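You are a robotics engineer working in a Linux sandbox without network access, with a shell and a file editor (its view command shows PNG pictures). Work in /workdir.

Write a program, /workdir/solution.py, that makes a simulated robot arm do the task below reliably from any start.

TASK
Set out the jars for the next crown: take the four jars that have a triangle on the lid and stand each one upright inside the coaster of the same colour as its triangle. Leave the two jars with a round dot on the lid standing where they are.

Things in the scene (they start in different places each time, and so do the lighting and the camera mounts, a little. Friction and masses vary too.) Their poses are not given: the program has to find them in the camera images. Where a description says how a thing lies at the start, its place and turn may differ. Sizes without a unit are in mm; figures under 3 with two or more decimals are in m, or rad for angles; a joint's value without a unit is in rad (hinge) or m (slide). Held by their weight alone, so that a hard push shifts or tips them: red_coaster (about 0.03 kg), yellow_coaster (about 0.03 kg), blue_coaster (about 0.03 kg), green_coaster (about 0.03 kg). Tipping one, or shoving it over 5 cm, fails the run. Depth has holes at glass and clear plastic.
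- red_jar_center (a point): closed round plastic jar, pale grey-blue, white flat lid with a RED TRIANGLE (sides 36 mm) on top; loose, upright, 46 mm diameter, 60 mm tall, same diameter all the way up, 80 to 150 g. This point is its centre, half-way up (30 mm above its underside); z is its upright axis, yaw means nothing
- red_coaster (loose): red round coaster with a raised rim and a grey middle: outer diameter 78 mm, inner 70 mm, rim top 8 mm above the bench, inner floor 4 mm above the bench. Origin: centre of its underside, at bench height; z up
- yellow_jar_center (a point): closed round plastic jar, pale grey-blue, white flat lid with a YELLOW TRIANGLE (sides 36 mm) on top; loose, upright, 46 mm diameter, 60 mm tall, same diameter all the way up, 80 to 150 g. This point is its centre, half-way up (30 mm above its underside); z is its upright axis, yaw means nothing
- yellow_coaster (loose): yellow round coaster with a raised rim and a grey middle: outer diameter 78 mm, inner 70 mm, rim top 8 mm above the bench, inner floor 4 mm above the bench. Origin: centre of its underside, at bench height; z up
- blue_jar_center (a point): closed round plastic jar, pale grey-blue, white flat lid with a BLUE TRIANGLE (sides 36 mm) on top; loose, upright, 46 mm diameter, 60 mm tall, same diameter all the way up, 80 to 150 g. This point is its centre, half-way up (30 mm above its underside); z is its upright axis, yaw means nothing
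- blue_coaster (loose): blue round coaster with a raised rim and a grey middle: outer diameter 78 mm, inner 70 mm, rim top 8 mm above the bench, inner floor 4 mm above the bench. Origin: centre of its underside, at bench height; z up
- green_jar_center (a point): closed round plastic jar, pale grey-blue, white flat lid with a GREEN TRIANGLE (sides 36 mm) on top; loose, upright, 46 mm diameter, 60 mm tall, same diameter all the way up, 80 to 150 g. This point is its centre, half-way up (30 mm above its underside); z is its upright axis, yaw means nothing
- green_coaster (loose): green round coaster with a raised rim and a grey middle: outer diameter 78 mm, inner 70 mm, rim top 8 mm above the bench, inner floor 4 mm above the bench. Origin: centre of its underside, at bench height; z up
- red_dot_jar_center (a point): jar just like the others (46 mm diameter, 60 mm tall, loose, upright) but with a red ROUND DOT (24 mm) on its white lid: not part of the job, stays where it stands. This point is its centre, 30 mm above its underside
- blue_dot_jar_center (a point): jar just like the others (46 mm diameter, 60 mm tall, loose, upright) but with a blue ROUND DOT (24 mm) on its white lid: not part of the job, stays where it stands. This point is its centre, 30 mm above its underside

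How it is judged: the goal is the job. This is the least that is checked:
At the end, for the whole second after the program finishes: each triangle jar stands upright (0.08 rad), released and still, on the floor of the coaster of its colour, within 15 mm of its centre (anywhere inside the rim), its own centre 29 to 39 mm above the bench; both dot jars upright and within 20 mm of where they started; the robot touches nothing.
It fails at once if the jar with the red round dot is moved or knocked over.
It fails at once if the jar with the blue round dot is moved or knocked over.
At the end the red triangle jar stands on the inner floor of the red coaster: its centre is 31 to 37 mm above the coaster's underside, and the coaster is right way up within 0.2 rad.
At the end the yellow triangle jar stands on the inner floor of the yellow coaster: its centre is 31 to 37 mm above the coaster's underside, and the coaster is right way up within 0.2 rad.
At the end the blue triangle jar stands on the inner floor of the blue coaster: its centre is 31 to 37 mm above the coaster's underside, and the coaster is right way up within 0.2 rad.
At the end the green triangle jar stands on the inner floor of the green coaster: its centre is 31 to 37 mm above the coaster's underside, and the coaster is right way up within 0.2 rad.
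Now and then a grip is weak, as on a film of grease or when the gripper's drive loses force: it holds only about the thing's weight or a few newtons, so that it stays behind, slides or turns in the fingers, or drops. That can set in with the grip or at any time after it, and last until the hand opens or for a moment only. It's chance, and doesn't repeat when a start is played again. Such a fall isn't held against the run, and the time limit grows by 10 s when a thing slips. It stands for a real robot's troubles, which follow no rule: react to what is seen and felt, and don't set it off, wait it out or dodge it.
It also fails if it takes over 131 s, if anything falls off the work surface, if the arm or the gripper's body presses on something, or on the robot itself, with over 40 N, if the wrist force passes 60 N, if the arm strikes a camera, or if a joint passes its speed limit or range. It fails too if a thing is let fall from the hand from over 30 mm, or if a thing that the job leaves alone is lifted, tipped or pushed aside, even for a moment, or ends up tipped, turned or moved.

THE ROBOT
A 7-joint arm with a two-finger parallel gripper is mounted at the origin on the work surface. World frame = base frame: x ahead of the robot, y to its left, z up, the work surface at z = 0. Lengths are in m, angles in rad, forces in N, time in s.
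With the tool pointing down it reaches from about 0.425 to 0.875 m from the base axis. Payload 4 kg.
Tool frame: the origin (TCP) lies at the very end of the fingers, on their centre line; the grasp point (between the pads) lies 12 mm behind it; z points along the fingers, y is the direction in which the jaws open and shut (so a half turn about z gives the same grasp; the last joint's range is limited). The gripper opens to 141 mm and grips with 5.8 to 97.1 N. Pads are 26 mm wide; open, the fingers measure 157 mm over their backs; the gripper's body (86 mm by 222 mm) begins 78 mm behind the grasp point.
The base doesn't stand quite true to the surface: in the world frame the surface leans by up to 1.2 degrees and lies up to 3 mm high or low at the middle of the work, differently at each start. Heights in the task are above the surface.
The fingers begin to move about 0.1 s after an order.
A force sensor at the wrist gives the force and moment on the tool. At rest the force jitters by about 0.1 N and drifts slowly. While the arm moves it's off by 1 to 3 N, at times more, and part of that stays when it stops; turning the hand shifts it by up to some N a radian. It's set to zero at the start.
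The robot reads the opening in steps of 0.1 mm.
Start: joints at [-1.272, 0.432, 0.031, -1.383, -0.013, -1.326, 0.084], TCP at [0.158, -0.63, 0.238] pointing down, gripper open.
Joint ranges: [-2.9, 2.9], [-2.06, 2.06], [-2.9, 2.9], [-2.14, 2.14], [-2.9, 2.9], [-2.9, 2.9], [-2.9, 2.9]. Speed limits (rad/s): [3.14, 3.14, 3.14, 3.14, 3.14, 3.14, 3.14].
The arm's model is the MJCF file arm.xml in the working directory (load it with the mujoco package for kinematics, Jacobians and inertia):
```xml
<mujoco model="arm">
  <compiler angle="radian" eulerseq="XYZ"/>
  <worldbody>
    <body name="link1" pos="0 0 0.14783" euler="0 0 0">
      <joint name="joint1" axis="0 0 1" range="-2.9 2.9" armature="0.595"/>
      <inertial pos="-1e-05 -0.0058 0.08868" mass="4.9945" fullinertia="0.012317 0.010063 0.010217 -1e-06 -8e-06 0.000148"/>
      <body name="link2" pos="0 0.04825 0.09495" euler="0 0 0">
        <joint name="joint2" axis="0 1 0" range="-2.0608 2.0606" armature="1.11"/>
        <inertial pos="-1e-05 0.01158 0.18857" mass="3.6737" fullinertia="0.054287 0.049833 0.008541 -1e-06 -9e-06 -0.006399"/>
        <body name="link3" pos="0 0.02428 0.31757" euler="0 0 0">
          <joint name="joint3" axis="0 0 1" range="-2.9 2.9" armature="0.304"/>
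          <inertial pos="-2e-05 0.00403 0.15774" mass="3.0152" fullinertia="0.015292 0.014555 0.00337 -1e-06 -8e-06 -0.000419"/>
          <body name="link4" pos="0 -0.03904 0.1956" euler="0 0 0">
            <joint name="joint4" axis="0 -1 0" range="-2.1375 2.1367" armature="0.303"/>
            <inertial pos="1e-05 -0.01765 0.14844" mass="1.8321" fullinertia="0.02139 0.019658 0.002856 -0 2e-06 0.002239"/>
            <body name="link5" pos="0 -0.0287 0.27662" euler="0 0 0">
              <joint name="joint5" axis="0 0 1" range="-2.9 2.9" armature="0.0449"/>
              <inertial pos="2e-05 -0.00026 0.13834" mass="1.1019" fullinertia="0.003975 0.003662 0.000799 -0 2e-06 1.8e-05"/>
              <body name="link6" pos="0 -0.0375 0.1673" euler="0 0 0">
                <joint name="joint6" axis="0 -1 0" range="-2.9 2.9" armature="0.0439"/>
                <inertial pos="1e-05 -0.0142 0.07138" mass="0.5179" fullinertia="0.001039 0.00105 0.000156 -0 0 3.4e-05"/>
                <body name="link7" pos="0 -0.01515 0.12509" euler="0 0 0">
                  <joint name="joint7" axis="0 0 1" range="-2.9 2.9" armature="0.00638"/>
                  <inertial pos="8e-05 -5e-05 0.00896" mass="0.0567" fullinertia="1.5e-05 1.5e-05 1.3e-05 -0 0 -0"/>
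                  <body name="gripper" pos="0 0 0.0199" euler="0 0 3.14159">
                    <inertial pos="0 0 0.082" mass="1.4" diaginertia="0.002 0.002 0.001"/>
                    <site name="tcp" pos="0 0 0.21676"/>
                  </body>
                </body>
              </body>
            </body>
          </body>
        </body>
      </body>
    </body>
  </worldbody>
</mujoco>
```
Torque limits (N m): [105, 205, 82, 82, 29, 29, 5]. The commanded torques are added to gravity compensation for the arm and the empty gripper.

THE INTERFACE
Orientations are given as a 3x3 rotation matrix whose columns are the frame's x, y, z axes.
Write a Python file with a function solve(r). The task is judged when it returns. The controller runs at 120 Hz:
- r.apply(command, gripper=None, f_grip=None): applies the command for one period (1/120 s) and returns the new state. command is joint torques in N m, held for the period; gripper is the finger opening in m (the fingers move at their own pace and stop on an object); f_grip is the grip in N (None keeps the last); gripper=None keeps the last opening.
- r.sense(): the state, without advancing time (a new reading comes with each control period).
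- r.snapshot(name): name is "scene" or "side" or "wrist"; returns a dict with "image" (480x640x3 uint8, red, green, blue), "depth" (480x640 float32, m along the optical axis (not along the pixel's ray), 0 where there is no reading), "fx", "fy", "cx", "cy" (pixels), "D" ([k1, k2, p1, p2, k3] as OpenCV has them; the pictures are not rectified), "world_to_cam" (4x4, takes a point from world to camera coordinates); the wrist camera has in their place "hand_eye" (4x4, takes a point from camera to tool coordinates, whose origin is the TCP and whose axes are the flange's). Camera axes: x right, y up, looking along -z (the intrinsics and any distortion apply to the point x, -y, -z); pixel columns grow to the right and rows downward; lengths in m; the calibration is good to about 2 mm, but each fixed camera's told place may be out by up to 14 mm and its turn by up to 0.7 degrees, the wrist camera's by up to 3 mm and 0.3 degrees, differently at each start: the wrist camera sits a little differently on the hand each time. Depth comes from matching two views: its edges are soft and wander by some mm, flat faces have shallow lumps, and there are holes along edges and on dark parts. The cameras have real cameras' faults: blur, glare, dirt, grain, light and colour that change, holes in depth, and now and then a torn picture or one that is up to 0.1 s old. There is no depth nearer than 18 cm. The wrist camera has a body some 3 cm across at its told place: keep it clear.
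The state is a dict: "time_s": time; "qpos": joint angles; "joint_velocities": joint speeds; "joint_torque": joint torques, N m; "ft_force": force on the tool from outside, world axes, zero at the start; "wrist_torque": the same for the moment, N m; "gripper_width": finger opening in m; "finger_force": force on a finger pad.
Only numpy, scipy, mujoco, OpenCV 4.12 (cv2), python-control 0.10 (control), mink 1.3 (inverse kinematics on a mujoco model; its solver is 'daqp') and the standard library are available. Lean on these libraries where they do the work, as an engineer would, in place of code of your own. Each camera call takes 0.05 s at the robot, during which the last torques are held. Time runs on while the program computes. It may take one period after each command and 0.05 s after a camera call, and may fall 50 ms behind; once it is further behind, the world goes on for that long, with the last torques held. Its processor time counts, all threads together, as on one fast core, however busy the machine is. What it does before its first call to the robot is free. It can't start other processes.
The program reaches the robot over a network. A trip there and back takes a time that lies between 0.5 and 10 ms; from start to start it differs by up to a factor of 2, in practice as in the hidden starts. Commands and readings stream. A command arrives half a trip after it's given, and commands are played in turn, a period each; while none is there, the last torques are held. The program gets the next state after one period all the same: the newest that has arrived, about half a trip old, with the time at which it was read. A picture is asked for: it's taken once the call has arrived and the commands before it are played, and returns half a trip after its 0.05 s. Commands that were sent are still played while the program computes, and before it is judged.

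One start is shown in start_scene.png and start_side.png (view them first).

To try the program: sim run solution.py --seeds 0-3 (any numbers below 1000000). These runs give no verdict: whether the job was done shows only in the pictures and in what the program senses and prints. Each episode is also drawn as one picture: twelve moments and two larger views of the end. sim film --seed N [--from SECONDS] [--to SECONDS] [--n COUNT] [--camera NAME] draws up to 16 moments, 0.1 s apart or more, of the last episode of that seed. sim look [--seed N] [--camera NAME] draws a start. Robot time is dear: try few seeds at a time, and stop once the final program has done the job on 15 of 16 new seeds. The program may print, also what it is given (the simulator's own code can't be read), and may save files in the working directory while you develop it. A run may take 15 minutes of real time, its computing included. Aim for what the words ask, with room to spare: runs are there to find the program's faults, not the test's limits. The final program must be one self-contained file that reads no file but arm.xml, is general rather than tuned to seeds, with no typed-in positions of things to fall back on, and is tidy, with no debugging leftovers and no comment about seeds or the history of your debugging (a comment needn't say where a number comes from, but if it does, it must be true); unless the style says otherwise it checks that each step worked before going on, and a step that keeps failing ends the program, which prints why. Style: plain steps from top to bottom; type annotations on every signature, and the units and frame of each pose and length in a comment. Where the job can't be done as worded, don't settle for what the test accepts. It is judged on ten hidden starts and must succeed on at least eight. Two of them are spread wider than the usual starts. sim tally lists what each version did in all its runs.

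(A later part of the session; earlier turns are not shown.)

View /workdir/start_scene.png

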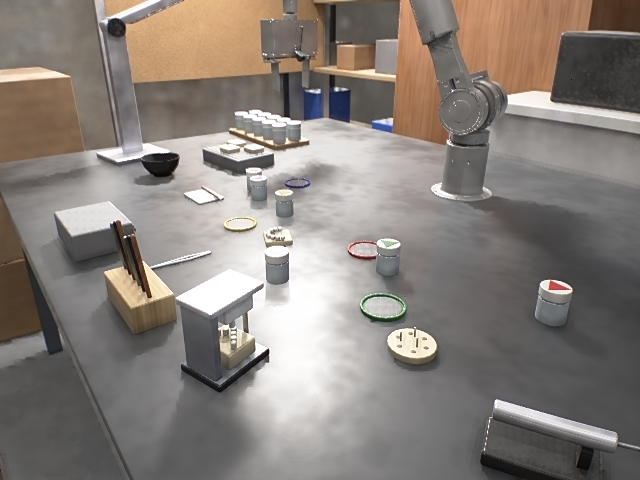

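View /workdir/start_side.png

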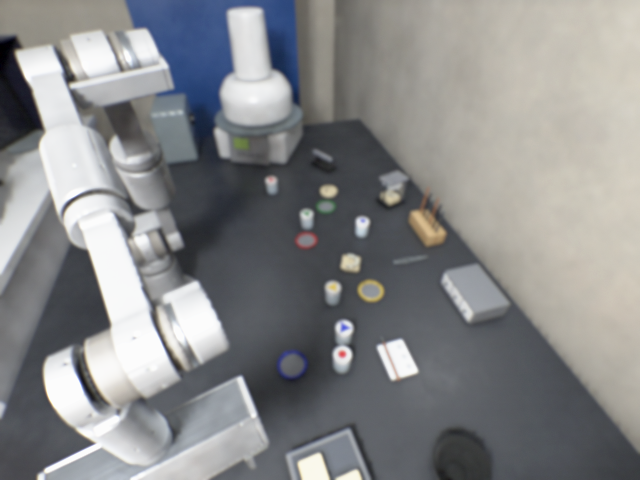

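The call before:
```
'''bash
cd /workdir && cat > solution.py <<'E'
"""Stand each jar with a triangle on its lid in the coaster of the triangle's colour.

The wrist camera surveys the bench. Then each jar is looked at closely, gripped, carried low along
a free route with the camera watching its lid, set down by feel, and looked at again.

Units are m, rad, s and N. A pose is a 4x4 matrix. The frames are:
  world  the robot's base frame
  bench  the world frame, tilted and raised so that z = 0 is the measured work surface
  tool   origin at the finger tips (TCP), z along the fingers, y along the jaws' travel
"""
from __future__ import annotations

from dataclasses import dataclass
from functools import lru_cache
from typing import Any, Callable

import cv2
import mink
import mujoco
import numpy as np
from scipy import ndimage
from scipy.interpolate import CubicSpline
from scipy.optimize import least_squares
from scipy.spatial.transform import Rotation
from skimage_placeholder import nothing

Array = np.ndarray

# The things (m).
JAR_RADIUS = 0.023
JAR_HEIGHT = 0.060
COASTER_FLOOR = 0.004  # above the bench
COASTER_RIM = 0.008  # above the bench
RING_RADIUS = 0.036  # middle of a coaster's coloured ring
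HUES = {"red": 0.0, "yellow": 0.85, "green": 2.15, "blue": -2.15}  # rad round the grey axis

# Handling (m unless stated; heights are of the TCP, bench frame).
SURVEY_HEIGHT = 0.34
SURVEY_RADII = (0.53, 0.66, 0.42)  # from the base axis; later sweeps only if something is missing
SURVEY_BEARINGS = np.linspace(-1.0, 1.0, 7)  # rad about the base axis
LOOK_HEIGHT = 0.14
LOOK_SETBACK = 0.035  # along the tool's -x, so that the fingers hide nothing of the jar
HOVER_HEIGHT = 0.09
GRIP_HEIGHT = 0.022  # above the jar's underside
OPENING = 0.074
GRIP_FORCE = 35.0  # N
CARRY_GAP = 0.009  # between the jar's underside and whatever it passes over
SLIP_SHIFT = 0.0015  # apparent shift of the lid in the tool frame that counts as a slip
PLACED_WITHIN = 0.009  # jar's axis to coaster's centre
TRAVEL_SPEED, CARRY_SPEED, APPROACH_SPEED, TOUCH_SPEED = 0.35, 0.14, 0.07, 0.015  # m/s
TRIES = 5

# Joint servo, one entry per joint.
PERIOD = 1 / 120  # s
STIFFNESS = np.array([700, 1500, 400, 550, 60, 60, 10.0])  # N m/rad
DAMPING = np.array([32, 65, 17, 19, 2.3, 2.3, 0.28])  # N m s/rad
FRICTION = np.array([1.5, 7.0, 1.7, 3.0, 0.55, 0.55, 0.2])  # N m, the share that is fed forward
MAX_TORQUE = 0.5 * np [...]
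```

View /workdir/dev/a.png

View /workdir/pics/film_12_4.png

```text
0 blueR 0:[ 578.9 -305.7] 0.20 1:[ 526.  -150.9] 1.00 2:[ 524.6 -150. ] 1.00 3:[ 524.  -150.5] 1.00
0 blueT 3:[531.2 115.8  60.1] 4:[530.6 114.5  60.2] 5:[530.  113.2  60.4]
0 blueo 2:[705.6 -96.2  60.2] 3:[704.9 -99.8  60.1]
0 greenR 3:[585.9 253.7] 1.00 4:[584.2 253. ] 1.00 5:[583.8 251.7] 1.00 6:[583.7 252.8] 0.26 7:[585.2 253. ] 1.00
0 greenT 0:[ 412.9 -468.    60.2] 1:[ 411.3 -468.7   60.2]
0 redR 0:[ 615.9 -343.8] 0.20 1:[ 619.6 -337.5] 0.23 2:[426.3   8.2] 0.66 3:[427.    7.1] 1.00 4:[426.8   5.7] 1.00
0 redT 2:[531.6 -17.   60.1] 3:[531.8 -17.9  60.1] 4:[531.8 -17.4  60.1]
0 redo 4:[411.8 377.4  60.1] 5:[411.8 377.1  60.2] 6:[411.1 377.3  60. ]
0 yellowR 0:[ 374.8 -327.1] 0.85 1:[ 374.2 -327.7] 1.00 2:[ 373.1 -328.9] 0.78 3:[637.7  28.3] 0.46 4:[639.3 375. ] 0.48 5:[652.8 377.1] 0.48 6:[459.  265.5] 0.20 7:[651.6 378.1] 0.38
0 yellowT 3:[455.3 289.4  60.2] 4:[453.4 289.2  60.4] 5:[452.4 289.7  60.2] 6:[451.6 290.8  60.5] 7:[454.  290.5  60.2]
t 2.0896583070000005
red 0.008 0.06955182300000118
yellow 0.008 0.07871662799999868
green 0.008 0.08523388100000062
blue 0.008 0.06824029900000106
1 blueR 0:[ 312.3 -262.2] 0.24 1:[ 377.1 -232.7] 1.00 2:[ 377.6 -232.1] 1.00 3:[ 377.9 -231.5] 0.30
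1 blueT 1:[ 608.4 -119.7   60. ] 2:[ 608.1 -120.7   60.1] 3:[ 607.2 -124.6   59.9]
1 blueo 0:[ 437.5 -374.4   60.2] 1:[ 436.8 -375.1   60. ] 2:[ 436.9 -375.5   60. ]
1 greenR 2:[631.8  83.7] 1.00 3:[632.2  80.2] 1.00 4:[632.2  81. ] 1.00 5:[631.8  81.4] 0.39
1 greenT 2:[437.3 -51.1  60.1] 3:[436.9 -53.2  59.9]
1 redR 0:[ 486.8 -192.2] 0.71 1:[ 486.5 -191.4] 0.90 2:[ 485.9 -190.7] 1.00 3:[ 486.2 -193.1] 0.89 4:[630.7 401.7] 0.44 5:[509.8 319.7] 0.26 6:[508.4 317.8] 0.51 7:[428.6 143.9] 0.21
1 redT 4:[446.9 163.   59.9] 7:[445.3 167.5  60.1]
1 redo 2:[ 718.3 -144.3   59.9] 3:[ 717.6 -147.6   59.8]
1 yellowR 0:[ 578.3 -350.8] 0.47 1:[ 564.  -379.6] 0.37 2:[586.5 -21.8] 0.47 3:[504.3 317.8] 0.72 4:[503.8 319.2] 1.00 5:[503.9 319.4] 1.00 6:[503.3 320.4] 1.00 7:[501.  323.9] 1.00
1 yellowT 3:[518.5 226.2  60. ] 4:[518.3 227.6  60.2] 5:[517.8 229.   59.9] 7:[516.  233.4  60.1]
t 1.6664171630000002
red 0.008 0.055622117000000415
yellow 0.008 0.045933632999998864
green 0.008 0.051650629999999254
blue 0.008 0.05224062199999935
2 blueR 3:[633.1 299.1] 1.00 4:[633.4 299.8] 1.00 5:[633.7 299.8] 1.00 7:[633.1 296.7] 0.54
2 blueT 1:[ 575.  -144.2   60.1] 2:[ 574.4 -145.4   60.2] 3:[ 574.3 -147.    60.1]
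2 blueo 3:[465.1 338.9  60.1] 4:[465.4 337.3  60. ] 5:[466.6 335.6  60.2] 6:[470.1 331.5  60.1] 7:[465.8 333.9  60.2]
2 greenR 4:[372.5 348.3] 0.78 5:[372.8 347.9] 1.00 6:[376.2 344.6] 1.00 7:[371.9 346.1] 0.68
2 greenT 2:[600.5 123.5  60.2] 3:[600.8 122.9  60. ] 4:[601.6 121.9  60.1] 5:[603.3 119.6  60. ]
2 redR 0:[ 415.3 -290.6] 0.72 1:[ 412.4 -289.9] 1.00 2:[ 412.  -292.2] 1.00 4:[552.5 385.9] 0.39 5:[555.7 382. ] 0.34
2 redT 0:[ 343.3 -414.1   60.2] 1:[ 343.3 -414.2   60.1] 2:[ 343.1 -414.5   60. ]
2 redo 0:[ 512.5 -218.2   59.8] 1:[ 512.8 -218.    60. ] 2:[ 512.6 -218.3   59.9] 3:[ 512.7 -218.9   60. ]
2 yellowR 0:[ 395.2 -617.9] 0.27 1:[533.1 -60.7] 1.00 2:[532.6 -61.3] 1.00 3:[532.6 -62. ] 1.00 4:[532.6 -63.2] 0.73 5:[552.1 380.2] 0.40 6:[556.4 375.5] 0.42 7:[551.7 378.5] 0.41
2 yellowT 3:[415.7  71.6  60.1] 4:[415.5  71.9  59.9]
t 1.7345880699999991
red 0.008 0.045319807000002044
yellow 0.008 0.04645873299999792
green 0.008 0.051898647999998104
blue 0.008 0.056656755999998865
3 blueR 0:[ 459.7 -276.4] 1.00 1:[ 460.7 -275.8] 1.00 2:[ 461.3 -275.3] 1.00 3:[ 462.9 -273.6] 0.62
3 blueT 5:[397.5 263.8  60.2]
3 blueo 4:[440.8 350.7  60.2] 5:[441.1 351.6  60.2] 6:[441.5 351.8  60.1]
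3 greenR 0:[ 580.2 -289. ] 1.00 1:[ 580.3 -289.3] 1.00 2:[ 580.4 -290.3] 1.00 3:[ 581.3 -289.8] 0.56
3 greenT 3:[506.1 228.   60.1] 4:[507.2 227.7  60.1] 5:[507.4 229.7  60. ] 6:[507.1 231.4  60.1] 7:[507.  228.2  60.1]
3 redR 0:[ 654.4 -395.1] 0.21 1:[526.8 -72.9] 0.33 2:[489.6 -19.2] 0.80 3:[488.6 -19.1] 1.00 4:[490.3 -18.4] 0.81 5:[580.7 105.1] 0.33
3 redT 2:[ 491.5 -119.4   60.2]
3 redo 0:[ 497.5 -380.2   60.3] 1:[ 498.3 -380.1   60. ] 2:[ 498.7 -380.    60. ]
3 yellowR 0:[ 648.8 -408.2] 0.31 1:[481.7 -95.3] 0.32 2:[574.6 107.8] 1.00 3:[574.1 108.6] 1.00 4:[575.6 107. ] 1.00 5:[576.8 109.2] 1.00 6:[617.8 389.6] 0.44 7:[574.3 112.6] 0.71
3 yellowT 1:[600.2 -92.2  60.1] 2:[600.8 -92.3  60.3] 3:[601.8 -90.3  60.2] 4:[602.7 -88.9  60.1]
t 1.6468524160000015
red 0.008 0.04697711800000093
yellow 0.008 0.05553631600000131
green 0.008 0.062424769000003266
blue 0.008 0.06709730499999722
```

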